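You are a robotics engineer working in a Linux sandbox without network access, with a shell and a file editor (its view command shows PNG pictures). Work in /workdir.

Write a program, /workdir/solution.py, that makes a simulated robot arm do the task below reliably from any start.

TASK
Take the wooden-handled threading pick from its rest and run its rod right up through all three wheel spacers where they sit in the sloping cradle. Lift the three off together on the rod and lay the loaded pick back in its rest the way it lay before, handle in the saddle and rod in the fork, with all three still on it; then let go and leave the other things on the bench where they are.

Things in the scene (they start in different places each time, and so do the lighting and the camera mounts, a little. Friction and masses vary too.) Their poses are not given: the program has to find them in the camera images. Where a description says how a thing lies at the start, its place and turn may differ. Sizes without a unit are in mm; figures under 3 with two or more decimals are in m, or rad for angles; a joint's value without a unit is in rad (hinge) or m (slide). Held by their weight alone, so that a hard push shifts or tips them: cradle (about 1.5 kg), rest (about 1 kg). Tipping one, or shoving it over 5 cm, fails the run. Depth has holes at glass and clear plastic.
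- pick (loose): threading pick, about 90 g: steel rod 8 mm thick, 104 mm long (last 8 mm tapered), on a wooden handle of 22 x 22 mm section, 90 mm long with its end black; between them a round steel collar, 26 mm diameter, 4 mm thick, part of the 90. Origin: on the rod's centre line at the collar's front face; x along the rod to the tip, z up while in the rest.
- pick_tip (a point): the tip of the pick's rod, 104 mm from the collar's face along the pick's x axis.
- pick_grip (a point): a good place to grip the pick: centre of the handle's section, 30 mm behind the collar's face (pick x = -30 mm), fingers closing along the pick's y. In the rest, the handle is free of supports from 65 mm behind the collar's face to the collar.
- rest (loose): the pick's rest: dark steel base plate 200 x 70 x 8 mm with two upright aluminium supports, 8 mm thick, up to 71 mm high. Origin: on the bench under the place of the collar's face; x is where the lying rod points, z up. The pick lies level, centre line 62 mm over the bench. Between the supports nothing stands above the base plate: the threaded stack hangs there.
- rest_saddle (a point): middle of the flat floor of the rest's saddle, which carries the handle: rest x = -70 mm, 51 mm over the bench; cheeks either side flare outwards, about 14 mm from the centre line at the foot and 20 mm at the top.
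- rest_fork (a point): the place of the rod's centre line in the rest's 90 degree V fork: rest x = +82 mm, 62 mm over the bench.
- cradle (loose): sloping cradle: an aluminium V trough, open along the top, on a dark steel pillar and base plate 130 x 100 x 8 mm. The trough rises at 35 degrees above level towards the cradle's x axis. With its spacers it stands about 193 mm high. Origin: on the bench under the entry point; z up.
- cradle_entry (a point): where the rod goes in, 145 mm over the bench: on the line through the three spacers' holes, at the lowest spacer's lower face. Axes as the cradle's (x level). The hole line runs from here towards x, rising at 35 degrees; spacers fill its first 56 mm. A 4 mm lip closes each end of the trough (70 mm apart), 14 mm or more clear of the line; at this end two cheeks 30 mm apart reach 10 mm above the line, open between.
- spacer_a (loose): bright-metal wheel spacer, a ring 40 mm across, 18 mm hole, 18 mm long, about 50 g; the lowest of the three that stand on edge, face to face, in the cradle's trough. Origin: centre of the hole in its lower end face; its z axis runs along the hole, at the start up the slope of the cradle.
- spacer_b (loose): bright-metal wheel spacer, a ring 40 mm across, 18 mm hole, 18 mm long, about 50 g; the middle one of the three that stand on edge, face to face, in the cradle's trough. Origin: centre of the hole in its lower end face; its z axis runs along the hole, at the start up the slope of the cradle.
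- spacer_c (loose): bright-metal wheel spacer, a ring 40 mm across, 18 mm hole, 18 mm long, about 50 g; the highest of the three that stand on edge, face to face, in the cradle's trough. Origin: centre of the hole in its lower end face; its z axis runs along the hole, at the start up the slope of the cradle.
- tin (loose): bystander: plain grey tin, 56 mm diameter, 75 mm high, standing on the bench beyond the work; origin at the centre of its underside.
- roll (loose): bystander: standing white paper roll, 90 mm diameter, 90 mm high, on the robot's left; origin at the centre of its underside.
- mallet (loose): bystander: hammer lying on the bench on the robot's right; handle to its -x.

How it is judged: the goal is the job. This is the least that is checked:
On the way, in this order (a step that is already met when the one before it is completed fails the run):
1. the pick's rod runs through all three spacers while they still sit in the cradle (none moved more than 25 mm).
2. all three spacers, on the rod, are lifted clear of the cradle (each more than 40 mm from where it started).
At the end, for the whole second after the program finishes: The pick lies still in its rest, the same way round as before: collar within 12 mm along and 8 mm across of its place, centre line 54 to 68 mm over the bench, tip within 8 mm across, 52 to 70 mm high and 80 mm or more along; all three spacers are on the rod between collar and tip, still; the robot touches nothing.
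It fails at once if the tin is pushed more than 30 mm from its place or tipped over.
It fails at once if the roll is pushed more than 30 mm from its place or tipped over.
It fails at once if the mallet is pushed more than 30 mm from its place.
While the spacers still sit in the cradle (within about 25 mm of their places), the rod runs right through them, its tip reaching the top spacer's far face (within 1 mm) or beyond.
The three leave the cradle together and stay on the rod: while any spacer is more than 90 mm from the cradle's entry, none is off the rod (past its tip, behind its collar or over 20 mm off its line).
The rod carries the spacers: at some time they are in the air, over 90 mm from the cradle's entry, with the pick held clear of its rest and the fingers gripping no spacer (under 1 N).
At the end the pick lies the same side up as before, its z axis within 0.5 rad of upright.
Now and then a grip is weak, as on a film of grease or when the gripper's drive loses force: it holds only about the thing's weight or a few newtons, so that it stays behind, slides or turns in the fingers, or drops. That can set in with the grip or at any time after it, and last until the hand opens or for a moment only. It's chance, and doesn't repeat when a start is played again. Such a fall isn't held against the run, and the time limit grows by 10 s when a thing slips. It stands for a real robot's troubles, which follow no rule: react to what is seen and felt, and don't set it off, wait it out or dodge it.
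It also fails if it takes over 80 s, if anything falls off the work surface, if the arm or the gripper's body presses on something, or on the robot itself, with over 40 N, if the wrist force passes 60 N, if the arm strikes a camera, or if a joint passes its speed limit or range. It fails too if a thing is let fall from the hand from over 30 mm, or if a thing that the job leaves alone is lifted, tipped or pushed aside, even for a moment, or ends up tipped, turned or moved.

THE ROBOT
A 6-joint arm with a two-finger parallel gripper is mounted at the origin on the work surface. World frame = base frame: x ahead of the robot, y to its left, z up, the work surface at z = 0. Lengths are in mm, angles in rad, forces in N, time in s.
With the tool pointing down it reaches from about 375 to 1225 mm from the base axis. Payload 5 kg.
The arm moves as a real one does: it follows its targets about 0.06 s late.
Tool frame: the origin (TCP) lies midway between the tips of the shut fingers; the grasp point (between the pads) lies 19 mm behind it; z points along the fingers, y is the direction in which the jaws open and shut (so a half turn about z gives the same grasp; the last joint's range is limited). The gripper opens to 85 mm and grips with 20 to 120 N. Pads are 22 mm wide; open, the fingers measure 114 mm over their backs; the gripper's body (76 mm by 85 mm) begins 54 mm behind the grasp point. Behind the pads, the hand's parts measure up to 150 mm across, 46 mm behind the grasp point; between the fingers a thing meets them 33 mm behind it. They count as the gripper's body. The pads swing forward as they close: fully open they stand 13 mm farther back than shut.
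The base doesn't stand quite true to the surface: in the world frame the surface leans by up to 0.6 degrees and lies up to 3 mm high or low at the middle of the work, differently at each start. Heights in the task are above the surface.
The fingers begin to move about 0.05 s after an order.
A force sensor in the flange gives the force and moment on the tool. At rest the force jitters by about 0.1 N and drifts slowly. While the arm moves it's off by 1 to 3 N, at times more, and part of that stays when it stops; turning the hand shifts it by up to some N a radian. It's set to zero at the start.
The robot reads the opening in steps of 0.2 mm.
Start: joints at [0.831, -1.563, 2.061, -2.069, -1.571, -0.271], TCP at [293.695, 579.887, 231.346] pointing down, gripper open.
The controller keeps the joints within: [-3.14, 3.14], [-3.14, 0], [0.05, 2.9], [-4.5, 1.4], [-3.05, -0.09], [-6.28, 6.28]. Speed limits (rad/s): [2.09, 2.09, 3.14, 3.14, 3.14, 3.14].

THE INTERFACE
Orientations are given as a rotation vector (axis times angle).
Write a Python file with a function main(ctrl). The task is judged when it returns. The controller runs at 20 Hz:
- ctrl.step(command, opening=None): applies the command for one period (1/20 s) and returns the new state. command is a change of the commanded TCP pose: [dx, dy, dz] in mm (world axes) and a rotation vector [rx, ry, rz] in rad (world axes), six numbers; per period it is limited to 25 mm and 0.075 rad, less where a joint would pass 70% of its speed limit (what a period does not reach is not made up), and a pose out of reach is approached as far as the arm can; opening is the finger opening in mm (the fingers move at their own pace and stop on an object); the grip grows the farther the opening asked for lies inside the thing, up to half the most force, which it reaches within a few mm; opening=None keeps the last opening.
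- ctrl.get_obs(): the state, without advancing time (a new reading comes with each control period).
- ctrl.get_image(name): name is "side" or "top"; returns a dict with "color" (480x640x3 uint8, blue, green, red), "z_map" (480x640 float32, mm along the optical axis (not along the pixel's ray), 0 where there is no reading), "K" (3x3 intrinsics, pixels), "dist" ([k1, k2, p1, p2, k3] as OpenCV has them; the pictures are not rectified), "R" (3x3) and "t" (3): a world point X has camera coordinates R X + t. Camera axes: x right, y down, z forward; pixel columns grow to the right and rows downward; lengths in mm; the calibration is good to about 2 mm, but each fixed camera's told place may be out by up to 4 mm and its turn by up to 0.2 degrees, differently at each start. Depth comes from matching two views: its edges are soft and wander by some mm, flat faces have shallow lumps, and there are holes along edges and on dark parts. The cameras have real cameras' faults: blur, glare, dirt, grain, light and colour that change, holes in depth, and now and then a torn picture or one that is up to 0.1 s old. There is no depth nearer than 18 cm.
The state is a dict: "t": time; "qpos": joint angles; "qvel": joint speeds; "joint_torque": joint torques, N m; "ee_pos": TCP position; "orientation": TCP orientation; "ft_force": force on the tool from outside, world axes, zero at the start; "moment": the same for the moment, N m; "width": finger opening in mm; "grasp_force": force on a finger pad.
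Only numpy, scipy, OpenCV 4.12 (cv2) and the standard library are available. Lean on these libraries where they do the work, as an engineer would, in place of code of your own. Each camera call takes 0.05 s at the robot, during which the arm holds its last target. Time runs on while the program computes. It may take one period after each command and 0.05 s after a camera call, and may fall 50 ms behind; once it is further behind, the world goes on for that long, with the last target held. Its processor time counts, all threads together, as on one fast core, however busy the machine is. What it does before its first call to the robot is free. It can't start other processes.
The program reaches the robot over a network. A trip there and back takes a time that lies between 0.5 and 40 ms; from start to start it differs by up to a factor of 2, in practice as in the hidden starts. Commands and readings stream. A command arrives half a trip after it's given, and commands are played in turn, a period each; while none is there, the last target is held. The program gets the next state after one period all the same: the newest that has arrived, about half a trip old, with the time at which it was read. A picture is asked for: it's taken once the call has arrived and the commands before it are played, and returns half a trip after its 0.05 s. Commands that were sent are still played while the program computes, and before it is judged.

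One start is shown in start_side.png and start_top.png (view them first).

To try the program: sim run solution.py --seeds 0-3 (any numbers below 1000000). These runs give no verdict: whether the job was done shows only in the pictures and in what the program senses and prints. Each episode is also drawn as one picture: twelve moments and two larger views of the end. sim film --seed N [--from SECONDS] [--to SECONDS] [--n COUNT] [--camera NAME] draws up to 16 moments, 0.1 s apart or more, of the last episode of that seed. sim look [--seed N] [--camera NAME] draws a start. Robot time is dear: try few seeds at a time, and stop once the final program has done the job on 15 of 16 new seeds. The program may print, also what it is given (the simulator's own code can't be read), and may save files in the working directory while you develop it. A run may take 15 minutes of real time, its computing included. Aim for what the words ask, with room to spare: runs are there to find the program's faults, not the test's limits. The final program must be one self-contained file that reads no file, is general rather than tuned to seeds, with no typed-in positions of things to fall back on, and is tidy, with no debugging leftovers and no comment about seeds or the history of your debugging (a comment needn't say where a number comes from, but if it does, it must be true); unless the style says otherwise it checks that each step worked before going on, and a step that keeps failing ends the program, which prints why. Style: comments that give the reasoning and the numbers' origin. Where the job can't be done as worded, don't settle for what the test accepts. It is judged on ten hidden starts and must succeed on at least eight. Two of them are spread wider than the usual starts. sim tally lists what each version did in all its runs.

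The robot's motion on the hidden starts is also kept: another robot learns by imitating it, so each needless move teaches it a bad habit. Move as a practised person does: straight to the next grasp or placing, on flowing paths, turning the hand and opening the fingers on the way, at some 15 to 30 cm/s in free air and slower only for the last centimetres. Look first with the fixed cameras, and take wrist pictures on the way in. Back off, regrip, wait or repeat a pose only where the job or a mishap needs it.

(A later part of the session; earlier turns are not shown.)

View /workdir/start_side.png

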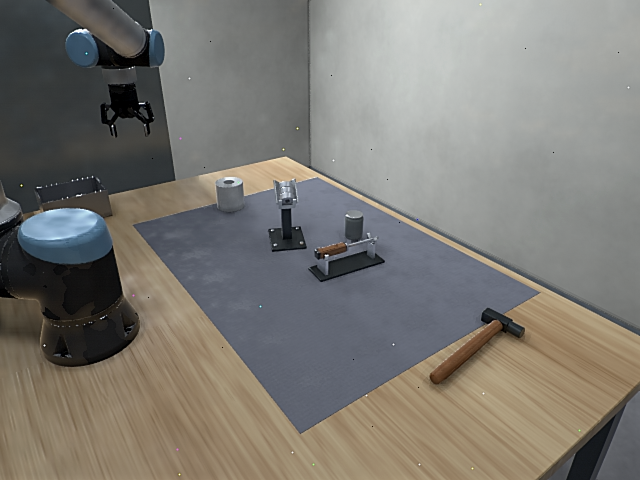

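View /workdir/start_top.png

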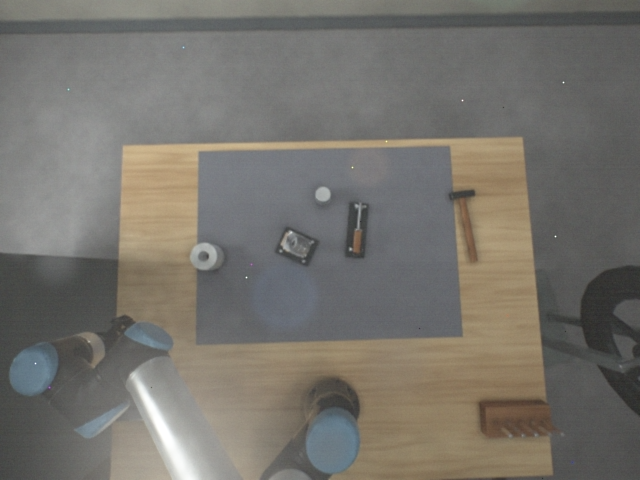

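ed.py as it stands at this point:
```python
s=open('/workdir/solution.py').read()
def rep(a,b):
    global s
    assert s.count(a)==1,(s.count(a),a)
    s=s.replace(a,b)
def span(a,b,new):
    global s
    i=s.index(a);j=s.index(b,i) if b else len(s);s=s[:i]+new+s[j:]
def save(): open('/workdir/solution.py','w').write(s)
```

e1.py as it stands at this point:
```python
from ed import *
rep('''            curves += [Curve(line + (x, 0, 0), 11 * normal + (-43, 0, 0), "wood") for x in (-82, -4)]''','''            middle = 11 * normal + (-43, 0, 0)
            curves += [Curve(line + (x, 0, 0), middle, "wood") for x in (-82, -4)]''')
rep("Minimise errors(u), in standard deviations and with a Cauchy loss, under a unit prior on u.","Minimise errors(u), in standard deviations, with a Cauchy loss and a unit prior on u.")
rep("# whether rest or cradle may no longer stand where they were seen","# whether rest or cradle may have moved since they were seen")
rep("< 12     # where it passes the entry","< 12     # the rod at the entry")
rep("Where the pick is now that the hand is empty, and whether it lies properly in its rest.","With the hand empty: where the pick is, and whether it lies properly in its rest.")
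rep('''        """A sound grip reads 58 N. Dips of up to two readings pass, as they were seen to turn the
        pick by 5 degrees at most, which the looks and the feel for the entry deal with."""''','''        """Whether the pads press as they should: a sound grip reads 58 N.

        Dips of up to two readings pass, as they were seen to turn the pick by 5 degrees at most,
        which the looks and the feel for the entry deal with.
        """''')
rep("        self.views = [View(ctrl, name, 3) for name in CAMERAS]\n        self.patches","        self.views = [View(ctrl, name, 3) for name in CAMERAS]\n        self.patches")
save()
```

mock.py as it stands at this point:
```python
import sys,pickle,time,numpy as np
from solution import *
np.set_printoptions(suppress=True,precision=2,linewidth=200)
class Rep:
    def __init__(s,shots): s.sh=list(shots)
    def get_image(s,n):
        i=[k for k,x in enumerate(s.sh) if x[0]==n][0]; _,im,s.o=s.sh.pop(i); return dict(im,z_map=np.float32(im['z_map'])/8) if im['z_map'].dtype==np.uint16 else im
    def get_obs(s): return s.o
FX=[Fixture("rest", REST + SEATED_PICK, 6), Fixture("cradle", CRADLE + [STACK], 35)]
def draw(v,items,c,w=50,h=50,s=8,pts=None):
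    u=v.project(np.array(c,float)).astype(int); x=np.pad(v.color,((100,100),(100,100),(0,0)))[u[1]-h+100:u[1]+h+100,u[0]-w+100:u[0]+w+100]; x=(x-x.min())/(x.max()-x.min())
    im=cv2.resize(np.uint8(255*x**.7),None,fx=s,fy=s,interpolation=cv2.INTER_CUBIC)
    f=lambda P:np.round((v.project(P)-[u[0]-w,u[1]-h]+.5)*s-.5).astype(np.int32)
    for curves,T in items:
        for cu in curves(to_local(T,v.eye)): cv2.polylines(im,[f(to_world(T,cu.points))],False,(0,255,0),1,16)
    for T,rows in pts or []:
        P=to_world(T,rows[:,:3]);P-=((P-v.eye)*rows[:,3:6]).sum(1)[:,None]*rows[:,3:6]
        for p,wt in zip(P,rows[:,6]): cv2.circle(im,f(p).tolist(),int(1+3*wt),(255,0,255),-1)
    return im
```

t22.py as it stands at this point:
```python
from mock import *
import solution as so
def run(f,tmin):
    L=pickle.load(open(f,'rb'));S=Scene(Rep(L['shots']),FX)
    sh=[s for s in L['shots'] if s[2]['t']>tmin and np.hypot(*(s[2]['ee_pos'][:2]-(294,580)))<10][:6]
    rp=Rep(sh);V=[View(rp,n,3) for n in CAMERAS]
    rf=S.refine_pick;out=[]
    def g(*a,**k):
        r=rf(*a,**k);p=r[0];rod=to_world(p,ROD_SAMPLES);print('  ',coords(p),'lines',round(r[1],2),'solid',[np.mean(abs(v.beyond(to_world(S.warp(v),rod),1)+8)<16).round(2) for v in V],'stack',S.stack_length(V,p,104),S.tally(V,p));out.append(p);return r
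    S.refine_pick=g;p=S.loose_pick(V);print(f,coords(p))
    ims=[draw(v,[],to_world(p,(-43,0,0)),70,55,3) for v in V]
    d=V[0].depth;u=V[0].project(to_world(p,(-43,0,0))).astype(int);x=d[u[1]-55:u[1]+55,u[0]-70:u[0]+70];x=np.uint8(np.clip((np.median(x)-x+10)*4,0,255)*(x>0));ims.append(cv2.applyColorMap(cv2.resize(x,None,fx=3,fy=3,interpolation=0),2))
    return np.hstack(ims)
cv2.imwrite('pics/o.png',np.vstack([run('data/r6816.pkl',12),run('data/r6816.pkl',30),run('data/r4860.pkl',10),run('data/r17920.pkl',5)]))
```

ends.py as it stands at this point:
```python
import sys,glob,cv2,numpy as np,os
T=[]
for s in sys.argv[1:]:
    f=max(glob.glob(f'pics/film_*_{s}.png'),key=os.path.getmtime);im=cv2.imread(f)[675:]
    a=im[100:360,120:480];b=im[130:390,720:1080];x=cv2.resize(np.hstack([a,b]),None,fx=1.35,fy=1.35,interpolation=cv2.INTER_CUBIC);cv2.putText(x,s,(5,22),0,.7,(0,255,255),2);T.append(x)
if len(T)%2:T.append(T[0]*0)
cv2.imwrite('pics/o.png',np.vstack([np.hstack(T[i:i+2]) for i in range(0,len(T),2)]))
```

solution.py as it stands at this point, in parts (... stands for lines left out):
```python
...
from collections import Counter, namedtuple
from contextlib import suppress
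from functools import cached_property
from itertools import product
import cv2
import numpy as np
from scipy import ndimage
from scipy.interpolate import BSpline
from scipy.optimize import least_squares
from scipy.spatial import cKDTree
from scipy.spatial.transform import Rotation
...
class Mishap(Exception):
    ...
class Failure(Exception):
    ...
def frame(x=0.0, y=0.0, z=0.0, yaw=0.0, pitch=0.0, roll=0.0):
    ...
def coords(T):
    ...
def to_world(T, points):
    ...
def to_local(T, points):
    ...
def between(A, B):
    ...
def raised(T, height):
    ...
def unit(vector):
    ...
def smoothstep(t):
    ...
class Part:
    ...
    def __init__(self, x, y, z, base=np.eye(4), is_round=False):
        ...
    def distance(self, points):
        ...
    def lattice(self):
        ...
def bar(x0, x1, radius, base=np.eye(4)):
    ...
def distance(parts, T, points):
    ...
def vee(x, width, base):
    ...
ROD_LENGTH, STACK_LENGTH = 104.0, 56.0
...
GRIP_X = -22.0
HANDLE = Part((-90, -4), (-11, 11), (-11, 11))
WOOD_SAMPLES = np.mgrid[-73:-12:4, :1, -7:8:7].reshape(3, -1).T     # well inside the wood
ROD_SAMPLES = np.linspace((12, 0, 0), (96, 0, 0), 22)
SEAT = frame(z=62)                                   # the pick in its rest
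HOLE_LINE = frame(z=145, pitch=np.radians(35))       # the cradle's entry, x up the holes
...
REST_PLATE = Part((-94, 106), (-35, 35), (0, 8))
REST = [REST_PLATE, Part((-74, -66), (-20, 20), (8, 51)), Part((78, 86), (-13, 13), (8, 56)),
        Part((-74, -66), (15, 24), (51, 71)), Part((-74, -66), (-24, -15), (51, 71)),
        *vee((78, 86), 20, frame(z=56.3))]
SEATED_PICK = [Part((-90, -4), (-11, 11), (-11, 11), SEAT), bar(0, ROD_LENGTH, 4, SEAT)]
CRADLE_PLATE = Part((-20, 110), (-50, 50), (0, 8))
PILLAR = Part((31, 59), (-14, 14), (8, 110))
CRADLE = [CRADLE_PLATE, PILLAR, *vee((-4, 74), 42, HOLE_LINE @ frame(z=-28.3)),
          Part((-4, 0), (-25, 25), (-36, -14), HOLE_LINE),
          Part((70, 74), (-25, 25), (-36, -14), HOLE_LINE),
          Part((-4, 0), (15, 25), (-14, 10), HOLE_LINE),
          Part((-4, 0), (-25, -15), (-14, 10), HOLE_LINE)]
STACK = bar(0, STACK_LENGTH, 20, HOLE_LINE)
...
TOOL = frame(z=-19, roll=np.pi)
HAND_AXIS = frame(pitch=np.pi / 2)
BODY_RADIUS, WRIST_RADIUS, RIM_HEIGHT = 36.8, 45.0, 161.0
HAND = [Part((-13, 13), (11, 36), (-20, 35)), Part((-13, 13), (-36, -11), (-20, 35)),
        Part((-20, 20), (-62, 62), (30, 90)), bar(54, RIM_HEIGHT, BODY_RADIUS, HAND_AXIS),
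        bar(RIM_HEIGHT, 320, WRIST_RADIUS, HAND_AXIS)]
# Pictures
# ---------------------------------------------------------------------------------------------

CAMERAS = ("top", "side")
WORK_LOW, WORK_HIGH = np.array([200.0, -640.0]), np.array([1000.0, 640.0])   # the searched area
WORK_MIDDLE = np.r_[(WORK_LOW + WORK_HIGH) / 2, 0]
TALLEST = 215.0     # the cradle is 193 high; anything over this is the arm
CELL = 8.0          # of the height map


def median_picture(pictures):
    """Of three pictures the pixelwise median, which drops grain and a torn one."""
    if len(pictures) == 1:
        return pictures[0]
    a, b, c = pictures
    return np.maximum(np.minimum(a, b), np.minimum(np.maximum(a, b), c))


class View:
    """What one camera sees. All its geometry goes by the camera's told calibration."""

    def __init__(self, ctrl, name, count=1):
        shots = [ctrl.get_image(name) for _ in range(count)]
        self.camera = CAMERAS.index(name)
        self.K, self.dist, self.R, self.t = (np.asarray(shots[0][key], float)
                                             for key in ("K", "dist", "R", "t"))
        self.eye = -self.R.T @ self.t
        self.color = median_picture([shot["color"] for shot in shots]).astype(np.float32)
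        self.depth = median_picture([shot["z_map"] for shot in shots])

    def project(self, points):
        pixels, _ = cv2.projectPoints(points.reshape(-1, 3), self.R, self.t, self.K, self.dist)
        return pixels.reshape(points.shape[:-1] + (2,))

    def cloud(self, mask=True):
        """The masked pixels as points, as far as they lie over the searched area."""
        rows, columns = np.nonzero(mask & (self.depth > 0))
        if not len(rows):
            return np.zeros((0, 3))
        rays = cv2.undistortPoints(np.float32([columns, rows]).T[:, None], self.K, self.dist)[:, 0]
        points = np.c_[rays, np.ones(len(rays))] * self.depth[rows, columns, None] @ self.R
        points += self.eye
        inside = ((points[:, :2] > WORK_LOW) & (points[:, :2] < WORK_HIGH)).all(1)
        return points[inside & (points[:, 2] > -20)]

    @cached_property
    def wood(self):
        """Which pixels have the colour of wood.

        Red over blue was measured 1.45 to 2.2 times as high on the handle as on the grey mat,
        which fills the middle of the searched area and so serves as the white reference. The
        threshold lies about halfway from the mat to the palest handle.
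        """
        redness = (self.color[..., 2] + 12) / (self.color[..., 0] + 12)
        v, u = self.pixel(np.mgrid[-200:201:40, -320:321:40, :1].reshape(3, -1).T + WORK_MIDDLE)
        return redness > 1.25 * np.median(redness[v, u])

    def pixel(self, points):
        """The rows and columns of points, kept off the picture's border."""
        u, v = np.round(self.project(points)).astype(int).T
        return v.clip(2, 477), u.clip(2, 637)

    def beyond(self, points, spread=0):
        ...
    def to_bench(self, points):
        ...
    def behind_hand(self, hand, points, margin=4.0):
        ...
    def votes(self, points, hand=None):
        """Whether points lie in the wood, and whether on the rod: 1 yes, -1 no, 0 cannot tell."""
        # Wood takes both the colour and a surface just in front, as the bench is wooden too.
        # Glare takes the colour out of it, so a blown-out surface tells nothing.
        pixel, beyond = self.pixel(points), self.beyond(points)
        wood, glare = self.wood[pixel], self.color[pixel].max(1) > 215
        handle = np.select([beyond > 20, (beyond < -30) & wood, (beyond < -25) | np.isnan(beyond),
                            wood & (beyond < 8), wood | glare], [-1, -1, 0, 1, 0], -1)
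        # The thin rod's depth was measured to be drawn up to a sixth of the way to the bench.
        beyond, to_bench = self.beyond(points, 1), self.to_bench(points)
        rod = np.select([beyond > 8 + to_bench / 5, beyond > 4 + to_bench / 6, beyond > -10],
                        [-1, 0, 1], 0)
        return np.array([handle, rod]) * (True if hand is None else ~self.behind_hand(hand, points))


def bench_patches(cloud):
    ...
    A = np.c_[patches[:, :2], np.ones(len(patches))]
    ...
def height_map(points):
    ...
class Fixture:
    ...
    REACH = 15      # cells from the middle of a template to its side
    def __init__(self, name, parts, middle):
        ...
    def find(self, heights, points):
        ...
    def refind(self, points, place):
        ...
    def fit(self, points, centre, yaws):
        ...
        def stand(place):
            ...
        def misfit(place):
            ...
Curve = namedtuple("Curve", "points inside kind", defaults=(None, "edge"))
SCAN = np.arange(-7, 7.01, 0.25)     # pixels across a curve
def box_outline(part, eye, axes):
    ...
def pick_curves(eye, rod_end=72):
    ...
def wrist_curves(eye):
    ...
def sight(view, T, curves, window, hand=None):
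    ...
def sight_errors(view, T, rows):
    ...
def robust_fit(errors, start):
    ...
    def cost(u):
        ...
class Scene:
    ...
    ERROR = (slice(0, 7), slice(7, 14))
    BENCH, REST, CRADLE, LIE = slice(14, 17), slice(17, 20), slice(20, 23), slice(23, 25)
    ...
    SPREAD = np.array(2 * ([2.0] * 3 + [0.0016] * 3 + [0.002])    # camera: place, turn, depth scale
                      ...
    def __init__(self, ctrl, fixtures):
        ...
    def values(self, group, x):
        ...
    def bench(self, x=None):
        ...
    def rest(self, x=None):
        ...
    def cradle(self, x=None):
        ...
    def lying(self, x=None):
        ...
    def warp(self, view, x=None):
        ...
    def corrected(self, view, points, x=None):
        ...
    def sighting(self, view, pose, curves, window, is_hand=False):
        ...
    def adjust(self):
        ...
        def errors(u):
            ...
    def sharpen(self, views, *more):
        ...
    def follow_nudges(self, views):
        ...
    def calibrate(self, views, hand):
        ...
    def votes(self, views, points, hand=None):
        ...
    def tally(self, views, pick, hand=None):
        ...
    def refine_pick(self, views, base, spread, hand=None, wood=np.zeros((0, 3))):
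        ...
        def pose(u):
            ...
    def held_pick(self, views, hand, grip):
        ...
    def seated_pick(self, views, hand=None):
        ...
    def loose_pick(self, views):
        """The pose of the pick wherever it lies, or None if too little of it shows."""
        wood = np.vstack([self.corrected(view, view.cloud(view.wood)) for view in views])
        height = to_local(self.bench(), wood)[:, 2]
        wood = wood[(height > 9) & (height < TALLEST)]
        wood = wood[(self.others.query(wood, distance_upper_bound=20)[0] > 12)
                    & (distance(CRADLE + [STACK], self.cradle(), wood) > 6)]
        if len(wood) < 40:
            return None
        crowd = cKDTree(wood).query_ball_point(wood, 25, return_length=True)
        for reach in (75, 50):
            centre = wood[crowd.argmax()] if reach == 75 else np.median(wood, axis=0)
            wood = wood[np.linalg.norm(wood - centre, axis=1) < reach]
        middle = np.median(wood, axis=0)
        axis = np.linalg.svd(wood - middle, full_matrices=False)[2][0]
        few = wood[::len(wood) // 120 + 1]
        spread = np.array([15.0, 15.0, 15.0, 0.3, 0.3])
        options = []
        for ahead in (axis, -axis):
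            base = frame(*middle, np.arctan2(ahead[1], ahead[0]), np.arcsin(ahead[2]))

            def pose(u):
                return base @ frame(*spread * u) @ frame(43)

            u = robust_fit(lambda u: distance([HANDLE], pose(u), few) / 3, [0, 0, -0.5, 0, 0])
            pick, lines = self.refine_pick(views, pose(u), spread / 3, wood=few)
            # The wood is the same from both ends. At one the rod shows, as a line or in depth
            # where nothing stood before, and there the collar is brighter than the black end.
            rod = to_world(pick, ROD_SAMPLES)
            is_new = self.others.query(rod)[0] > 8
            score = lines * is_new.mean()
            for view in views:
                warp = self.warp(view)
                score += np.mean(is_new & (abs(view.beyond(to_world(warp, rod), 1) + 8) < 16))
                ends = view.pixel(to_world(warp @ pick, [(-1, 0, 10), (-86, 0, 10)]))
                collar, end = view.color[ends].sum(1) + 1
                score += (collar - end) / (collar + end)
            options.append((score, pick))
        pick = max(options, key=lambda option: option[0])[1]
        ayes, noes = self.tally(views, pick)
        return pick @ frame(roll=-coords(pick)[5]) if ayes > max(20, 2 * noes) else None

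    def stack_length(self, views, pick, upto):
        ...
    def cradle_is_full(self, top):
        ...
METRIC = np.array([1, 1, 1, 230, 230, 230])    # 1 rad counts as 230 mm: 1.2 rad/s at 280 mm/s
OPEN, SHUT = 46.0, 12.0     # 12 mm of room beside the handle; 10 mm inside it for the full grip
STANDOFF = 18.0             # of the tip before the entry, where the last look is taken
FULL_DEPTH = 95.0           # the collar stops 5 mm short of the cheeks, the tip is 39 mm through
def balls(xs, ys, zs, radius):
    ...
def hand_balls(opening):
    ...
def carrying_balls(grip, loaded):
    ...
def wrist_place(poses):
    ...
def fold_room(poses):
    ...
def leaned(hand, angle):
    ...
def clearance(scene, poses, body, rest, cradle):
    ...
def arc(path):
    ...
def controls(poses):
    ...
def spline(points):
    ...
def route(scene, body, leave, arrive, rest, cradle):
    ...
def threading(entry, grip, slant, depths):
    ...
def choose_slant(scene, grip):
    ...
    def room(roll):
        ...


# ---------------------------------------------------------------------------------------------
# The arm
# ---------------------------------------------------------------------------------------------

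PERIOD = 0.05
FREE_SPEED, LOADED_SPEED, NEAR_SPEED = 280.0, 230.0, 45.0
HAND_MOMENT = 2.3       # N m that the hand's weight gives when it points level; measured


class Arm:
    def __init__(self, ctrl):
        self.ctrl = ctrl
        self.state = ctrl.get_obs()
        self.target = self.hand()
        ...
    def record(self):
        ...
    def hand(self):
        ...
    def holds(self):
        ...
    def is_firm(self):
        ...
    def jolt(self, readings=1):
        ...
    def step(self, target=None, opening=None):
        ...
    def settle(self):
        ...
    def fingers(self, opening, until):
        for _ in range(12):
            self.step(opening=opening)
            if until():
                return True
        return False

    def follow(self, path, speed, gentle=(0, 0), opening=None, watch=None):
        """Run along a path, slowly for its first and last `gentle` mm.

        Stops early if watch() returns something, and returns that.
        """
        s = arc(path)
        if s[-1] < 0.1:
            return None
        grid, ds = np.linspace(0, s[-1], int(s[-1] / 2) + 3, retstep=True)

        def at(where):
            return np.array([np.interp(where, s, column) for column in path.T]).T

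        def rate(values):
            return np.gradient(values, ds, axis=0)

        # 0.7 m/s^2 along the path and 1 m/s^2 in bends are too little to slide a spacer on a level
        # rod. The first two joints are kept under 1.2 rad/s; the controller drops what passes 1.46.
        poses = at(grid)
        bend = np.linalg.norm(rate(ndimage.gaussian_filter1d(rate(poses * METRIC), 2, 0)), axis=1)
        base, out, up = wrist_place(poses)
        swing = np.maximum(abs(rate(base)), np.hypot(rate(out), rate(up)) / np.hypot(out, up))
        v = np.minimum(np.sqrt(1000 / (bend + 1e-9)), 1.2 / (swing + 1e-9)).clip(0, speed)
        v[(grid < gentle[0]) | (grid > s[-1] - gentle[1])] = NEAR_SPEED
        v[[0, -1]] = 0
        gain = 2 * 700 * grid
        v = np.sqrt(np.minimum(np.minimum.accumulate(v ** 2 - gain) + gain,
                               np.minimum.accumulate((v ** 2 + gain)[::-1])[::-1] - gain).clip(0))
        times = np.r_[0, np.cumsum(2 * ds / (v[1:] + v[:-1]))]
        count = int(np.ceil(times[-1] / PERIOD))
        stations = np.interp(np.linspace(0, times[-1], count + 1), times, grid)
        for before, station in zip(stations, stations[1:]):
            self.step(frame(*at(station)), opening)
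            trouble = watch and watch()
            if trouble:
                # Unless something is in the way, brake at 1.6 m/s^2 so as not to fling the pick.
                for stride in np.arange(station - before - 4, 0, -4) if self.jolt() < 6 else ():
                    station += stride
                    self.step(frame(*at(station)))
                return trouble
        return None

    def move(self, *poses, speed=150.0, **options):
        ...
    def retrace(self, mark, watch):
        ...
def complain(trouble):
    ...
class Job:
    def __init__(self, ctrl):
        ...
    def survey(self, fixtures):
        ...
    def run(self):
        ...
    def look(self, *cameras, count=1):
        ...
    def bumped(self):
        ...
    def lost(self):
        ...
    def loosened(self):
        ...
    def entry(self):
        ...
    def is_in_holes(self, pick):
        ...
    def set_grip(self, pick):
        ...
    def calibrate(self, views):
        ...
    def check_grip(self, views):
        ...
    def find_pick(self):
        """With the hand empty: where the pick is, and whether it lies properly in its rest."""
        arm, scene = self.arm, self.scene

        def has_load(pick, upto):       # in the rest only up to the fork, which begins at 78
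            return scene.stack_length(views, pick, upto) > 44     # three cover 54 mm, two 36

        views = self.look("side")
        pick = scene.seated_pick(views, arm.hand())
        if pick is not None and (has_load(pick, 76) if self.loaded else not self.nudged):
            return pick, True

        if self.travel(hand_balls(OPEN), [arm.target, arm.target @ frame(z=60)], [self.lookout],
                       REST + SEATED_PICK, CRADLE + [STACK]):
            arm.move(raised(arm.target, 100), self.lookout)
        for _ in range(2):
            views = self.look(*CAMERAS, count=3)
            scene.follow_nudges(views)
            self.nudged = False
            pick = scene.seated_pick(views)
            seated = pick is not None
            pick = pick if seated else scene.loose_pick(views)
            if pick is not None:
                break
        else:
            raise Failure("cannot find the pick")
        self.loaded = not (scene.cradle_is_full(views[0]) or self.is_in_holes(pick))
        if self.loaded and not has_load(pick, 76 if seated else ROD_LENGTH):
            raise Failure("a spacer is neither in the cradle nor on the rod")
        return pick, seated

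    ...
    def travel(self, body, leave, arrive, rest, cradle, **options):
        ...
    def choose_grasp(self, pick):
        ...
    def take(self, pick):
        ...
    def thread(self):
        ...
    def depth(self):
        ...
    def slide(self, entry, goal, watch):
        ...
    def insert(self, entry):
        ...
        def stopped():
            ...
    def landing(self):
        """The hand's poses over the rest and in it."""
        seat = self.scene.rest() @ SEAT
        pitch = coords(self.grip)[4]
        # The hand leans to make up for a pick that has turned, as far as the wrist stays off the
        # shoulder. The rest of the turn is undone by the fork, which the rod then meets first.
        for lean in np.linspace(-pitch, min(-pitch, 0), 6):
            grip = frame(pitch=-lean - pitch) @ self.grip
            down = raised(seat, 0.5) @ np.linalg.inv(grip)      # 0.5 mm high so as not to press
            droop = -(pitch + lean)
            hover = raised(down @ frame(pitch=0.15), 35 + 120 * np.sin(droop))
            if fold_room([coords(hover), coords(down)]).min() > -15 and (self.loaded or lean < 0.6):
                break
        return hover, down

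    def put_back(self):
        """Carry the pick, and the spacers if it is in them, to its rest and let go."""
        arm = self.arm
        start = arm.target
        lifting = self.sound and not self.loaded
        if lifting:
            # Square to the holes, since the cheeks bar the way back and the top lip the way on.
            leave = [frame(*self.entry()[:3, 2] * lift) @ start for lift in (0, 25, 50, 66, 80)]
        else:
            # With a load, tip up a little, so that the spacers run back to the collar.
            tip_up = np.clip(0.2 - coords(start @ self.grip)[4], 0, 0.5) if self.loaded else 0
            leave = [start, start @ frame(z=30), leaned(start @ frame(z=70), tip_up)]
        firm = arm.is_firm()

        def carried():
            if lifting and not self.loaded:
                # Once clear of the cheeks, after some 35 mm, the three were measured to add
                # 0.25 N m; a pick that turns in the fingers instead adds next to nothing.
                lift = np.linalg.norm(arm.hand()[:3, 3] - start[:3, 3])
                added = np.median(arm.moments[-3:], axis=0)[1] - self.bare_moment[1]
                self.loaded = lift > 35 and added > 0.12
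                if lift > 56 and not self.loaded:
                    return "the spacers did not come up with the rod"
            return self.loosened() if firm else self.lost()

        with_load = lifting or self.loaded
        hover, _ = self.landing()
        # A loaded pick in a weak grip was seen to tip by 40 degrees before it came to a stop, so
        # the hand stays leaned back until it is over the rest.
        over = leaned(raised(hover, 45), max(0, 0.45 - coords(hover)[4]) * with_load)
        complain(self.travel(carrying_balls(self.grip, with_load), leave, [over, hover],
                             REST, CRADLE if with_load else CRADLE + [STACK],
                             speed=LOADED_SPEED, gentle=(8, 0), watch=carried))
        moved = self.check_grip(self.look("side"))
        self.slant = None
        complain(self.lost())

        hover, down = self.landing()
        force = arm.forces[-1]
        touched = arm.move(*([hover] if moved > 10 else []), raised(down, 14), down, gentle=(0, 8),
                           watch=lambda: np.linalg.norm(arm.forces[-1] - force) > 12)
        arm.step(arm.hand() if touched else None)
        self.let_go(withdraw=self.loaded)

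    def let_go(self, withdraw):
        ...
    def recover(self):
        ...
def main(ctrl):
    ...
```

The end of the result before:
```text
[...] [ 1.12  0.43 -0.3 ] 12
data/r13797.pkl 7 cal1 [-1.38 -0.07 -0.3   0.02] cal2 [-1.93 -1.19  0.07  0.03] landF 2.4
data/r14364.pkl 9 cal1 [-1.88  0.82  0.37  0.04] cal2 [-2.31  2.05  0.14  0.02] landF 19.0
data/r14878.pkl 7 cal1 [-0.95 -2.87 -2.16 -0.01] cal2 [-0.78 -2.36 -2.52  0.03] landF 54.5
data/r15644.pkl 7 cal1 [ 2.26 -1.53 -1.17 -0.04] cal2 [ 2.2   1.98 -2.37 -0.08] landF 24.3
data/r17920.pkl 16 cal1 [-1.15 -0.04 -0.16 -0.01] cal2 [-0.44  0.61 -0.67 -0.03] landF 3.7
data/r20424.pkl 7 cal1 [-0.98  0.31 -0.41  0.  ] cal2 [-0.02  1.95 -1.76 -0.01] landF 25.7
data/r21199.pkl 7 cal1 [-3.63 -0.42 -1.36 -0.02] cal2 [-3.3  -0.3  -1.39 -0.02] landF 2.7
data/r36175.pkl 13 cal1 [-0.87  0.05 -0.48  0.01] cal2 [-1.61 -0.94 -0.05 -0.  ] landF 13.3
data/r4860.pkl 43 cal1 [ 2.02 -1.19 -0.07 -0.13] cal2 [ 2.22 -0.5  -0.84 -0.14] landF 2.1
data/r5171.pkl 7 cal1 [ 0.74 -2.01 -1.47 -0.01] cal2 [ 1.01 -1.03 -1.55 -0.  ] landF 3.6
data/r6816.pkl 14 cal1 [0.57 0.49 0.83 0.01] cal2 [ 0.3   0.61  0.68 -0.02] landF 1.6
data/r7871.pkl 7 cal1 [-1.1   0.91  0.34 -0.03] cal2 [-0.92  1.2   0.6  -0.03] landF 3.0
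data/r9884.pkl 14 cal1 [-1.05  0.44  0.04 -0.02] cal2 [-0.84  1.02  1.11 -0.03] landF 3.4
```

```bash
cd /workdir && export OPENBLAS_NUM_THREADS=1; md5sum solution.py; cat > e1.py <<'E'
from ed import *
rep("FREE_SPEED, LOADED_SPEED, NEAR_SPEED = 280.0, 230.0, 45.0\n","""FREE_SPEED, LOADED_SPEED, NEAR_SPEED = 280.0, 230.0, 45.0
TOUCH_SPEED = 16.0      # the arm is stiff: meeting the rest at 35 mm/s was measured to give 45 N
""")
rep('''gentle=(0, 0), opening=None, watch=None):
        """Run along a path, slowly for its first and last `gentle` mm.''','''gentle=(0, 0), slow=NEAR_SPEED, opening=None, watch=None):
        """Run along a path, at the speed `slow` for its first and last `gentle` mm.''')
rep("(grid > s[-1] - gentle[1])] = NEAR_SPEED","(grid > s[-1] - gentle[1])] = slow")
rep("int(s[-1] / 2) + 3, retstep=True)","int(s[-1] / (2 if s[-1] > 150 else 0.5)) + 3, retstep=True)") if 0 else None
rep('''            down = raised(seat, 0.5) @ np.linalg.inv(grip)      # 0.5 mm high so as not to press
''','''            down = raised(seat, 1.5) @ np.linalg.inv(grip)      # 1.5 mm high so as not to press
''')
span("        touched = arm.move(*([hover]","        self.let_go(withdraw=self.loaded)",'''
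        def touched():
            # The moment tells of a touch sooner than the force, but is trusted only so low down
            # that a false alarm would do no harm.
            twist = np.linalg.norm(arm.moments[-1] - np.median(arm.moments[-5:], axis=0))
            is_low = arm.hand()[2, 3] < down[2, 3] + 6
            return (is_low and twist > 0.25) or np.linalg.norm(arm.forces[-1] - force) > 12

        early = arm.move(*([hover] if moved > 10 else []), raised(down, 14), down,
                         gentle=(0, 6), slow=TOUCH_SPEED, watch=touched)
        arm.step(arm.hand() if early else None)
''')
rep('''        views = self.look("side")
        pick = scene.seated_pick(views, arm.hand())
        if pick is not None and (has_load(pick, 76) if self.loaded else not self.nudged):
            return pick, True
''','''        for count in (1, 3):            # a second, better look is cheaper than moving aside
            views = self.look("side", count=count)
            pick = scene.seated_pick(views, arm.hand())
            if pick is not None and (has_load(pick, 76) if self.loaded else not self.nudged):
                return pick, True
''')
save()
E
python e1.py; awk 'length>100{print FNR": "length}' solution.py; cat solution.py wrap.py > dev.py; sim run dev.py --seeds 2001,11 | cut -c1-250 | grep -v "cal entry\|slant"; cat > t25.py <<'E'
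from mock import *
for f in sys.argv[1:]:
    L=pickle.load(open(f,'rb'));rp=Rep(L['shots']);k=[m for m in L['marks'] if m[0]=='let_go'][-1];O=L['obs'];i=[j for j,o in enumerate(O) if o['t']>=k[1]][0]
    for o in O[i-12:i+4]:
        rp.o=o;A=Arm(rp);print(round(o['t'],2),A.hand()[2,3].round(1),o['ft_force'],A.moments[0],round(o['width']))
E
python t25.py $(ls -t data/r*.pkl | head -2)
```

```text
9b77e5e24a5d21e407b1bd4f301fd860  solution.py
seed 2001: ran (24.65 s, 2.51 s of it while the program computed)
  peaks (forces smoothed over 0.04 s; joint_speed as a share of its limit): {'wrist_N': 4.93, 'joint_speed': 0.37}
  printed:
     seated False []
     seated False []
     seated True []
     stack 53.92936108313302
    Done: the pick lies in its rest with the three spacers on its rod.
     dips [] 0
    LOG /workdir/data/r14878.pkl [('take', 0), ('cal', 6.0), ('cal', 9.4), ('insert', 9.4), ('put_back', 11.4), ('let_go', 16.7), ('find_pick', 17.6)]
seed 11: ran (17.61 s, 1.11 s of it while the program computed)
  peaks (forces smoothed over 0.04 s; joint_speed as a share of its limit): {'wrist_N': 3.66, 'joint_speed': 0.44}
  printed:
     seated True []
     stack 55.442472185200856
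    Done: the pick lies in its rest with the three spacers on its rod.
     dips [] 0
    LOG /workdir/data/r15644.pkl [('take', 0), ('cal', 4.0), ('cal', 7.7), ('insert', 7.7), ('put_back', 9.8), ('let_go', 15.0), ('find_pick', 15.8)]
seed 11 drawn, picture: /workdir/pics/film_39_11.png
seed 2001 drawn, picture: /workdir/pics/film_39_2001.png
2 run
16.14 78.1 [ 5.61  0.46 -2.2 ] [-0.    0.1   0.12] 21
16.19 74.3 [ 5.59  0.58 -3.45] [-0.02  0.07  0.1 ] 21
16.24 71.7 [ 5.37  0.73 -2.57] [-0.02  0.1   0.12] 21
16.29 70.2 [ 4.47  0.68 -2.67] [-0.01  0.12  0.11] 21
16.34 69.2 [ 4.34  1.07 -1.91] [-0.01  0.14  0.11] 21
16.39 68.5 [ 4.32  0.94 -1.99] [-0.01  0.15  0.13] 21
16.44 67.8 [ 5.03  1.07 -1.94] [-0.04  0.13  0.1 ] 21
16.49 67.1 [ 5.07  1.25 -2.24] [-0.03  0.13  0.13] 21
16.54 66.5 [ 5.21  0.83 -2.35] [-0.03  0.12  0.12] 21
16.59 66.0 [ 4.98  0.16 -1.82] [-0.01  0.13  0.12] 21
16.64 65.7 [ 4.74  0.45 -1.58] [-0.04  0.15  0.12] 21
16.69 65.3 [ 4.61  0.46 -1.8 ] [-0.01  0.13  0.12] 21
16.74 64.9 [ 4.4   0.9  -1.22] [0.15 0.04 0.2 ] 21
16.79 64.7 [ 4.37  1.34 -0.84] [0.24 0.   0.2 ] 21
16.84 64.6 [4.25 0.25 0.28] [-0.04  0.08  0.12] 23
16.89 64.7 [4.62 0.41 0.58] [-0.02  0.05  0.11] 30
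14.39 75.5 [-1.87  2.06 -2.4 ] [0.   0.04 0.04] 21
14.44 71.8 [-2.21  2.7  -2.48] [0.01 0.03 0.02] 21
14.49 69.2 [-1.98  1.26 -2.49] [-0.    0.06  0.02] 21
14.54 67.6 [-1.59  1.14 -2.36] [-0.    0.05  0.02] 21
14.59 66.7 [-1.79  2.3  -1.79] [-0.01  0.08  0.02] 21
14.64 66.0 [-1.72  2.55 -1.57] [-0.    0.07  0.03] 21
14.69 65.3 [-2.21  2.73 -1.2 ] [0.   0.07 0.03] 21
14.74 64.6 [-2.17  2.83 -1.76] [-0.01  0.06  0.03] 21
14.79 63.9 [-1.76  2.34 -1.51] [-0.01  0.06  0.02] 21
14.84 63.5 [-1.96  2.93 -1.42] [-0.02  0.07  0.06] 21
14.89 63.1 [-2.09  2.57 -1.57] [-0.01  0.06  0.03] 21
14.94 62.7 [-1.91  2.37 -1.23] [-0.02  0.07  0.01] 21
14.99 62.3 [-2.01  2.22 -1.78] [-0.    0.05  0.02] 21
15.04 62.1 [-2.25  1.78 -1.65] [-0.08  0.05 -0.  ] 21
15.09 62.1 [-2.55  2.48 -0.21] [-0.01  0.06  0.03] 23
15.14 62.1 [-2.05  2.1   0.81] [ 0.01 -0.02  0.03] 29
```

```bash
cd /workdir && export OPENBLAS_NUM_THREADS=1; cat > t26.py <<'E'
from mock import *
import glob
T=[]
for f in sorted(glob.glob('data/r*.pkl')):
    L=pickle.load(open(f,'rb'));rp=Rep(L['shots']);S=Scene(rp,FX)
    v=View(rp,'side');S.calibrate([v],Arm(rp).hand())
    for m in L['marks']:
        if m[0]!='find_pick' or m[2]>=len(L['shots']): continue
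        rp=Rep(L['shots'][m[2]:]);v=View(rp,'side');H=Arm(rp).hand();seat=S.rest()@SEAT
        p,_=S.refine_pick([v],seat,np.array([5,0,3,0,.06]),H);c=coords(between(seat,p));P=seat@frame(c[0])
        w=S.votes([v],to_world(P,WOOD_SAMPLES),H)[0,0];r=S.votes([v],to_world(P,ROD_SAMPLES),H)[0,1]
        print(f,round(m[1]),c[[0,2,4]]*(1,1,57),S.tally([v],P,H),(w>0).sum(),(w<0).sum(),(r>0).sum(),(r<0).sum(),S.seated_pick([v],H) is not None)
        if '14878' in f:
            print(w.reshape(-1,3).T,r,v.beyond(to_world(S.warp(v)@P,WOOD_SAMPLES)).reshape(-1,3).T.round(),sep='\n')
            T.append(draw(v,[(lambda e:pick_curves(e,104),S.warp(v)@p)],seat[:3,3],60,50,7))
            u=v.project(seat[:3,3]).astype(int);T.append(cv2.resize(np.uint8(v.wood[u[1]-50:u[1]+50,u[0]-60:u[0]+60,None].repeat(3,2))*255,None,fx=7,fy=7,interpolation=0))
cv2.imwrite('pics/o.png',np.hstack(T))
E
python t26.py | sed 's/np.int64//g'
```

View /workdir/pics/o.png

```text
data/r13797.pkl 15 [-2.77  1.23  0.11] ((52), (0)) 48 0 4 0 True
data/r14364.pkl 18 [0.32 1.25 0.52] ((50), (1)) 43 1 7 0 True
data/r14878.pkl 18 [-3.54  2.07 -0.15] ((41), (13)) 35 13 6 0 False
[[-1 -1  1  1  1  1  1  1  1 -1 -1 -1 -1 -1 -1 -1]
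 [-1  1  1  1  1  1  1  1  1  1  1  1 -1 -1 -1  1]
 [ 1  1  1  1  1  1  1  1  1  1  1  1  1  1  1  1]]
[0 0 0 0 0 0 0 0 0 0 0 0 0 0 0 0 1 1 1 1 1 1]
[[-11. -15. -17. -21. -20. -18. -19. -19. -17. -14. -17. -18. -14. -12. -12. -18.]
 [-11. -14. -11. -13. -19. -15. -15. -18. -14. -13. -14. -14. -12. -14. -14. -12.]
 [ -3.  -4.  -5. -10.  -7.  -4.  -9.  -9.  -7.  -4.  -7.  -7.  -8.  -5.  -6.  -9.]]
data/r15644.pkl 16 [ 0.45 -1.93  0.04] ((46), (5)) 37 4 9 1 True
data/r17920.pkl 11 [-0.72 -1.02 -0.96] ((6), (38)) 0 28 6 8 False
data/r17920.pkl 23 [-0.48  1.43  0.48] ((44), (0)) 33 0 8 0 True
data/r17920.pkl 33 [-0.34  1.72  0.12] ((51), (0)) 48 0 3 0 True
data/r20424.pkl 15 [-0.41  0.79 -0.07] ((45), (5)) 41 5 4 0 True
data/r21199.pkl 16 [-0.13  1.26 -0.79] ((52), (2)) 41 2 11 0 True
data/r36175.pkl 9 [-2.47  2.84  1.11] ((49), (0)) 35 0 12 0 True
data/r36175.pkl 23 [-0.29  2.28  0.82] ((52), (2)) 45 2 7 0 True
data/r4860.pkl 10 [ 0.65 -0.28 -1.03] ((5), (33)) 0 21 5 11 False
data/r4860.pkl 20 [ 1.56 -2.14 -0.5 ] ((29), (0)) 10 0 19 0 True
data/r4860.pkl 34 [-0.01 -1.19 -1.01] ((40), (2)) 30 2 10 0 True
data/r4860.pkl 48 [ 0.68 -0.75 -1.36] ((38), (3)) 26 3 12 0 True
data/r4860.pkl 61 [ 1.33 -1.02 -0.85] ((37), (1)) 27 1 10 0 True
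data/r5171.pkl 15 [-0.92  0.29 -0.94] ((52), (1)) 47 1 5 0 True
data/r6816.pkl 13 [-3.28 -0.14 -1.58] ((4), (60)) 0 42 4 18 False
data/r6816.pkl 30 [-1.89  0.47 -1.55] ((4), (62)) 0 44 4 18 False
data/r7871.pkl 16 [-3.74  1.62  0.38] ((51), (0)) 45 0 6 0 True
data/r9884.pkl 16 [-0.72  0.35 -1.25] ((44), (2)) 29 1 14 1 True
data/r9884.pkl 28 [-0.42  0.74 -0.52] ((52), (2)) 44 2 8 0 True
```

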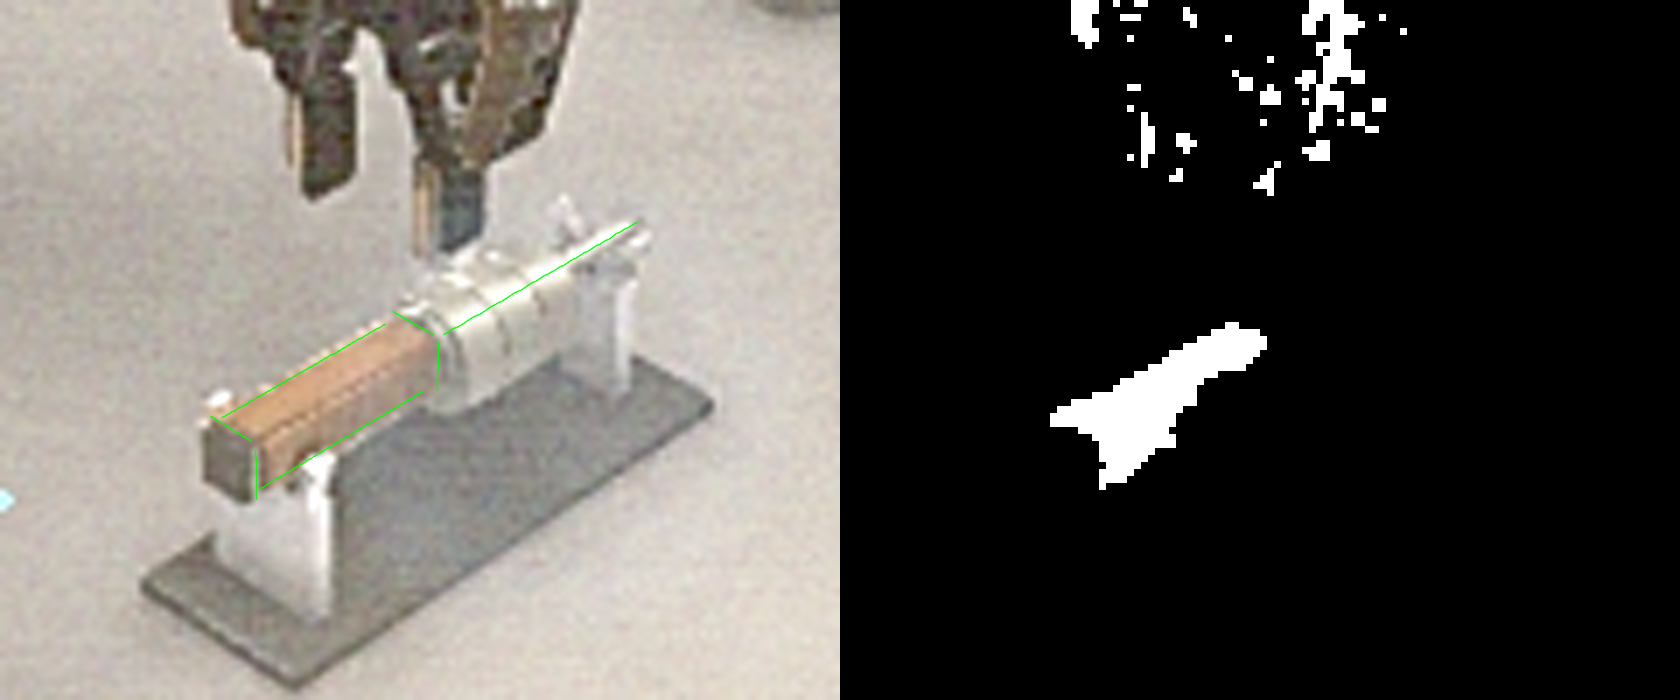

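```bash
cd /workdir && export OPENBLAS_NUM_THREADS=1; cat > e1.py <<'E'
from ed import *
span("    @cached_property\n    def wood","    def pixel(",'''    @cached_property
    def redness(self):
        """Red over blue, relative to the grey mat that fills the middle of the searched area."""
        redness = (self.color[..., 2] + 12) / (self.color[..., 0] + 12)
        v, u = self.pixel(np.mgrid[-200:201:40, -320:321:40, :1].reshape(3, -1).T + WORK_MIDDLE)
        return redness / np.median(redness[v, u])

''')
rep('''CELL = 8.0          # of the height map
''','''CELL = 8.0          # of the height map
# The handle's redness was measured at 1.45 to 2.2, the mat's being 1; behind a smudge it is less.
WOODEN, PALE = 1.25, 1.08
''')
span("        # Glare takes the colour out","        # The thin rod's depth",'''        # Glare and smudges take the colour out of it, so a blown-out or pale surface tells nothing.
        pixel, beyond = self.pixel(points), self.beyond(points)
        wood = self.redness[pixel] > WOODEN
        maybe = (self.redness[pixel] > PALE) | (self.color[pixel].max(1) > 215)
        handle = np.select([beyond > 20, (beyond < -30) & wood, (beyond < -25) | np.isnan(beyond),
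                            wood & (beyond < 8), maybe], [-1, -1, 0, 1, 0], -1)
''')
rep("        wood = np.vstack([self.corrected(view, view.cloud(view.wood)) for view in views])\n","        wood = np.vstack([self.corrected(view, view.cloud(view.redness > WOODEN))\n                          for view in views])\n")
save()
E
python e1.py; grep -n "\.wood" solution.py; awk 'length>100{print FNR": "length}' solution.py; sed -i 's/v.wood\[/(v.redness>1.08)[/' t26.py; python t26.py | sed 's/np.int64//g'; python t22.py | grep data; sed -n 1,60p t14.py | head -40; ls t1*.py
```

```text
data/r13797.pkl 15 [-2.77  1.23  0.11] ((52), (0)) 48 0 4 0 True
data/r14364.pkl 18 [0.32 1.25 0.52] ((50), (0)) 43 0 7 0 True
data/r14878.pkl 18 [-3.54  2.07 -0.15] ((41), (2)) 35 2 6 0 True
[[-1  0  1  1  1  1  1  1  1  0  0  0  0  0  0  0]
 [-1  1  1  1  1  1  1  1  1  1  1  1  0  0  0  1]
 [ 1  1  1  1  1  1  1  1  1  1  1  1  1  1  1  1]]
[0 0 0 0 0 0 0 0 0 0 0 0 0 0 0 0 1 1 1 1 1 1]
[[-11. -15. -17. -21. -20. -18. -19. -19. -17. -14. -17. -18. -14. -12. -12. -18.]
 [-11. -14. -11. -13. -19. -15. -15. -18. -14. -13. -14. -14. -12. -14. -14. -12.]
 [ -3.  -4.  -5. -10.  -7.  -4.  -9.  -9.  -7.  -4.  -7.  -7.  -8.  -5.  -6.  -9.]]
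data/r15644.pkl 16 [ 0.45 -1.93  0.04] ((46), (5)) 37 4 9 1 True
data/r17920.pkl 11 [-0.72 -1.02 -0.96] ((6), (38)) 0 28 6 8 False
data/r17920.pkl 23 [-0.48  1.43  0.48] ((44), (0)) 33 0 8 0 True
data/r17920.pkl 33 [-0.34  1.72  0.12] ((51), (0)) 48 0 3 0 True
data/r20424.pkl 15 [-0.41  0.79 -0.07] ((45), (2)) 41 2 4 0 True
data/r21199.pkl 16 [-0.13  1.26 -0.79] ((52), (2)) 41 2 11 0 True
data/r36175.pkl 9 [-2.47  2.84  1.11] ((49), (0)) 35 0 12 0 True
data/r36175.pkl 23 [-0.29  2.28  0.82] ((52), (0)) 45 0 7 0 True
data/r4860.pkl 10 [ 0.65 -0.28 -1.03] ((5), (33)) 0 21 5 11 False
data/r4860.pkl 20 [ 1.56 -2.14 -0.5 ] ((29), (0)) 10 0 19 0 True
data/r4860.pkl 34 [-0.01 -1.19 -1.01] ((40), (0)) 30 0 10 0 True
data/r4860.pkl 48 [ 0.68 -0.75 -1.36] ((38), (0)) 26 0 12 0 True
data/r4860.pkl 61 [ 1.33 -1.02 -0.85] ((37), (0)) 27 0 10 0 True
data/r5171.pkl 15 [-0.92  0.29 -0.94] ((52), (0)) 47 0 5 0 True
data/r6816.pkl 13 [-3.28 -0.14 -1.58] ((4), (60)) 0 42 4 18 False
data/r6816.pkl 30 [-1.89  0.47 -1.55] ((4), (62)) 0 44 4 18 False
data/r7871.pkl 16 [-3.74  1.62  0.38] ((51), (0)) 45 0 6 0 True
data/r9884.pkl 16 [-0.72  0.35 -1.25] ((44), (1)) 29 0 14 1 True
data/r9884.pkl 28 [-0.42  0.74 -0.52] ((52), (1)) 44 1 8 0 True
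data/r6816.pkl [ 639.07 -306.87   13.89    1.7     0.03   -0.  ]
data/r6816.pkl [303.07 174.23  13.09  -3.1   -0.08   0.  ]
data/r4860.pkl [548.61  82.38  13.75   0.64  -0.1    0.  ]
data/r17920.pkl [532.77 -23.38  14.45   0.66  -0.1   -0.  ]
from mock import *
rows=[]
for f in sys.argv[1:]:
    L=pickle.load(open(f,'rb'));S=Scene(Rep(L['shots']),FX);sh=L['shots'][6:];rr=[];S0=S.x.copy()
    rp=Rep(sh);V1=[View(rp,'side')];H1=Arm(rp).hand();S.calibrate(V1,H1);x,_,z,_,p,_=coords(between(H1,S.lying()));g=frame(x,z=z,pitch=p)
    V=[View(rp,c) for c in CAMERAS];H=Arm(rp).hand();S.calibrate(V,H);print(f,(S0/S.SPREAD)[:17],'\n',(S.x/S.SPREAD)[:17],coords(g),coords(between(H1,S.lying())))
    for v in S.views:
        W=S.warp(v);rr.append(draw(v,[(lambda e:box_outline(CRADLE_PLATE,e,(0,1))+[Curve(to_world(HOLE_LINE,np.c_[np.full(30,x),9*np.cos(np.arange(30)/4.5),9*np.sin(np.arange(30)/4.5)])) for x in(0,55)],W@S.cradle())],to_world(S.cradle(),[45,0,80]),30,50,5,[(W@p(S.x),r) for vv,p,r in S.fixture_sightings if vv is v]))
    for (v,pose,r),HH in zip(S.wrist_sightings,(H1,H,H)):
        W=S.warp(v);rr.append(draw(v,[(wrist_curves,W@HH),(lambda e:pick_curves(e,104),W@HH@g)],to_world(HH,[15,0,75]),42,50,5,[(W@HH,r)]))
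    rows.append(np.hstack(rr))
cv2.imwrite('pics/o.png',np.vstack(rows))
t1.py
t10.py
t11.py
t12.py
t13.py
t14.py
t15.py
t16.py
t17.py
```

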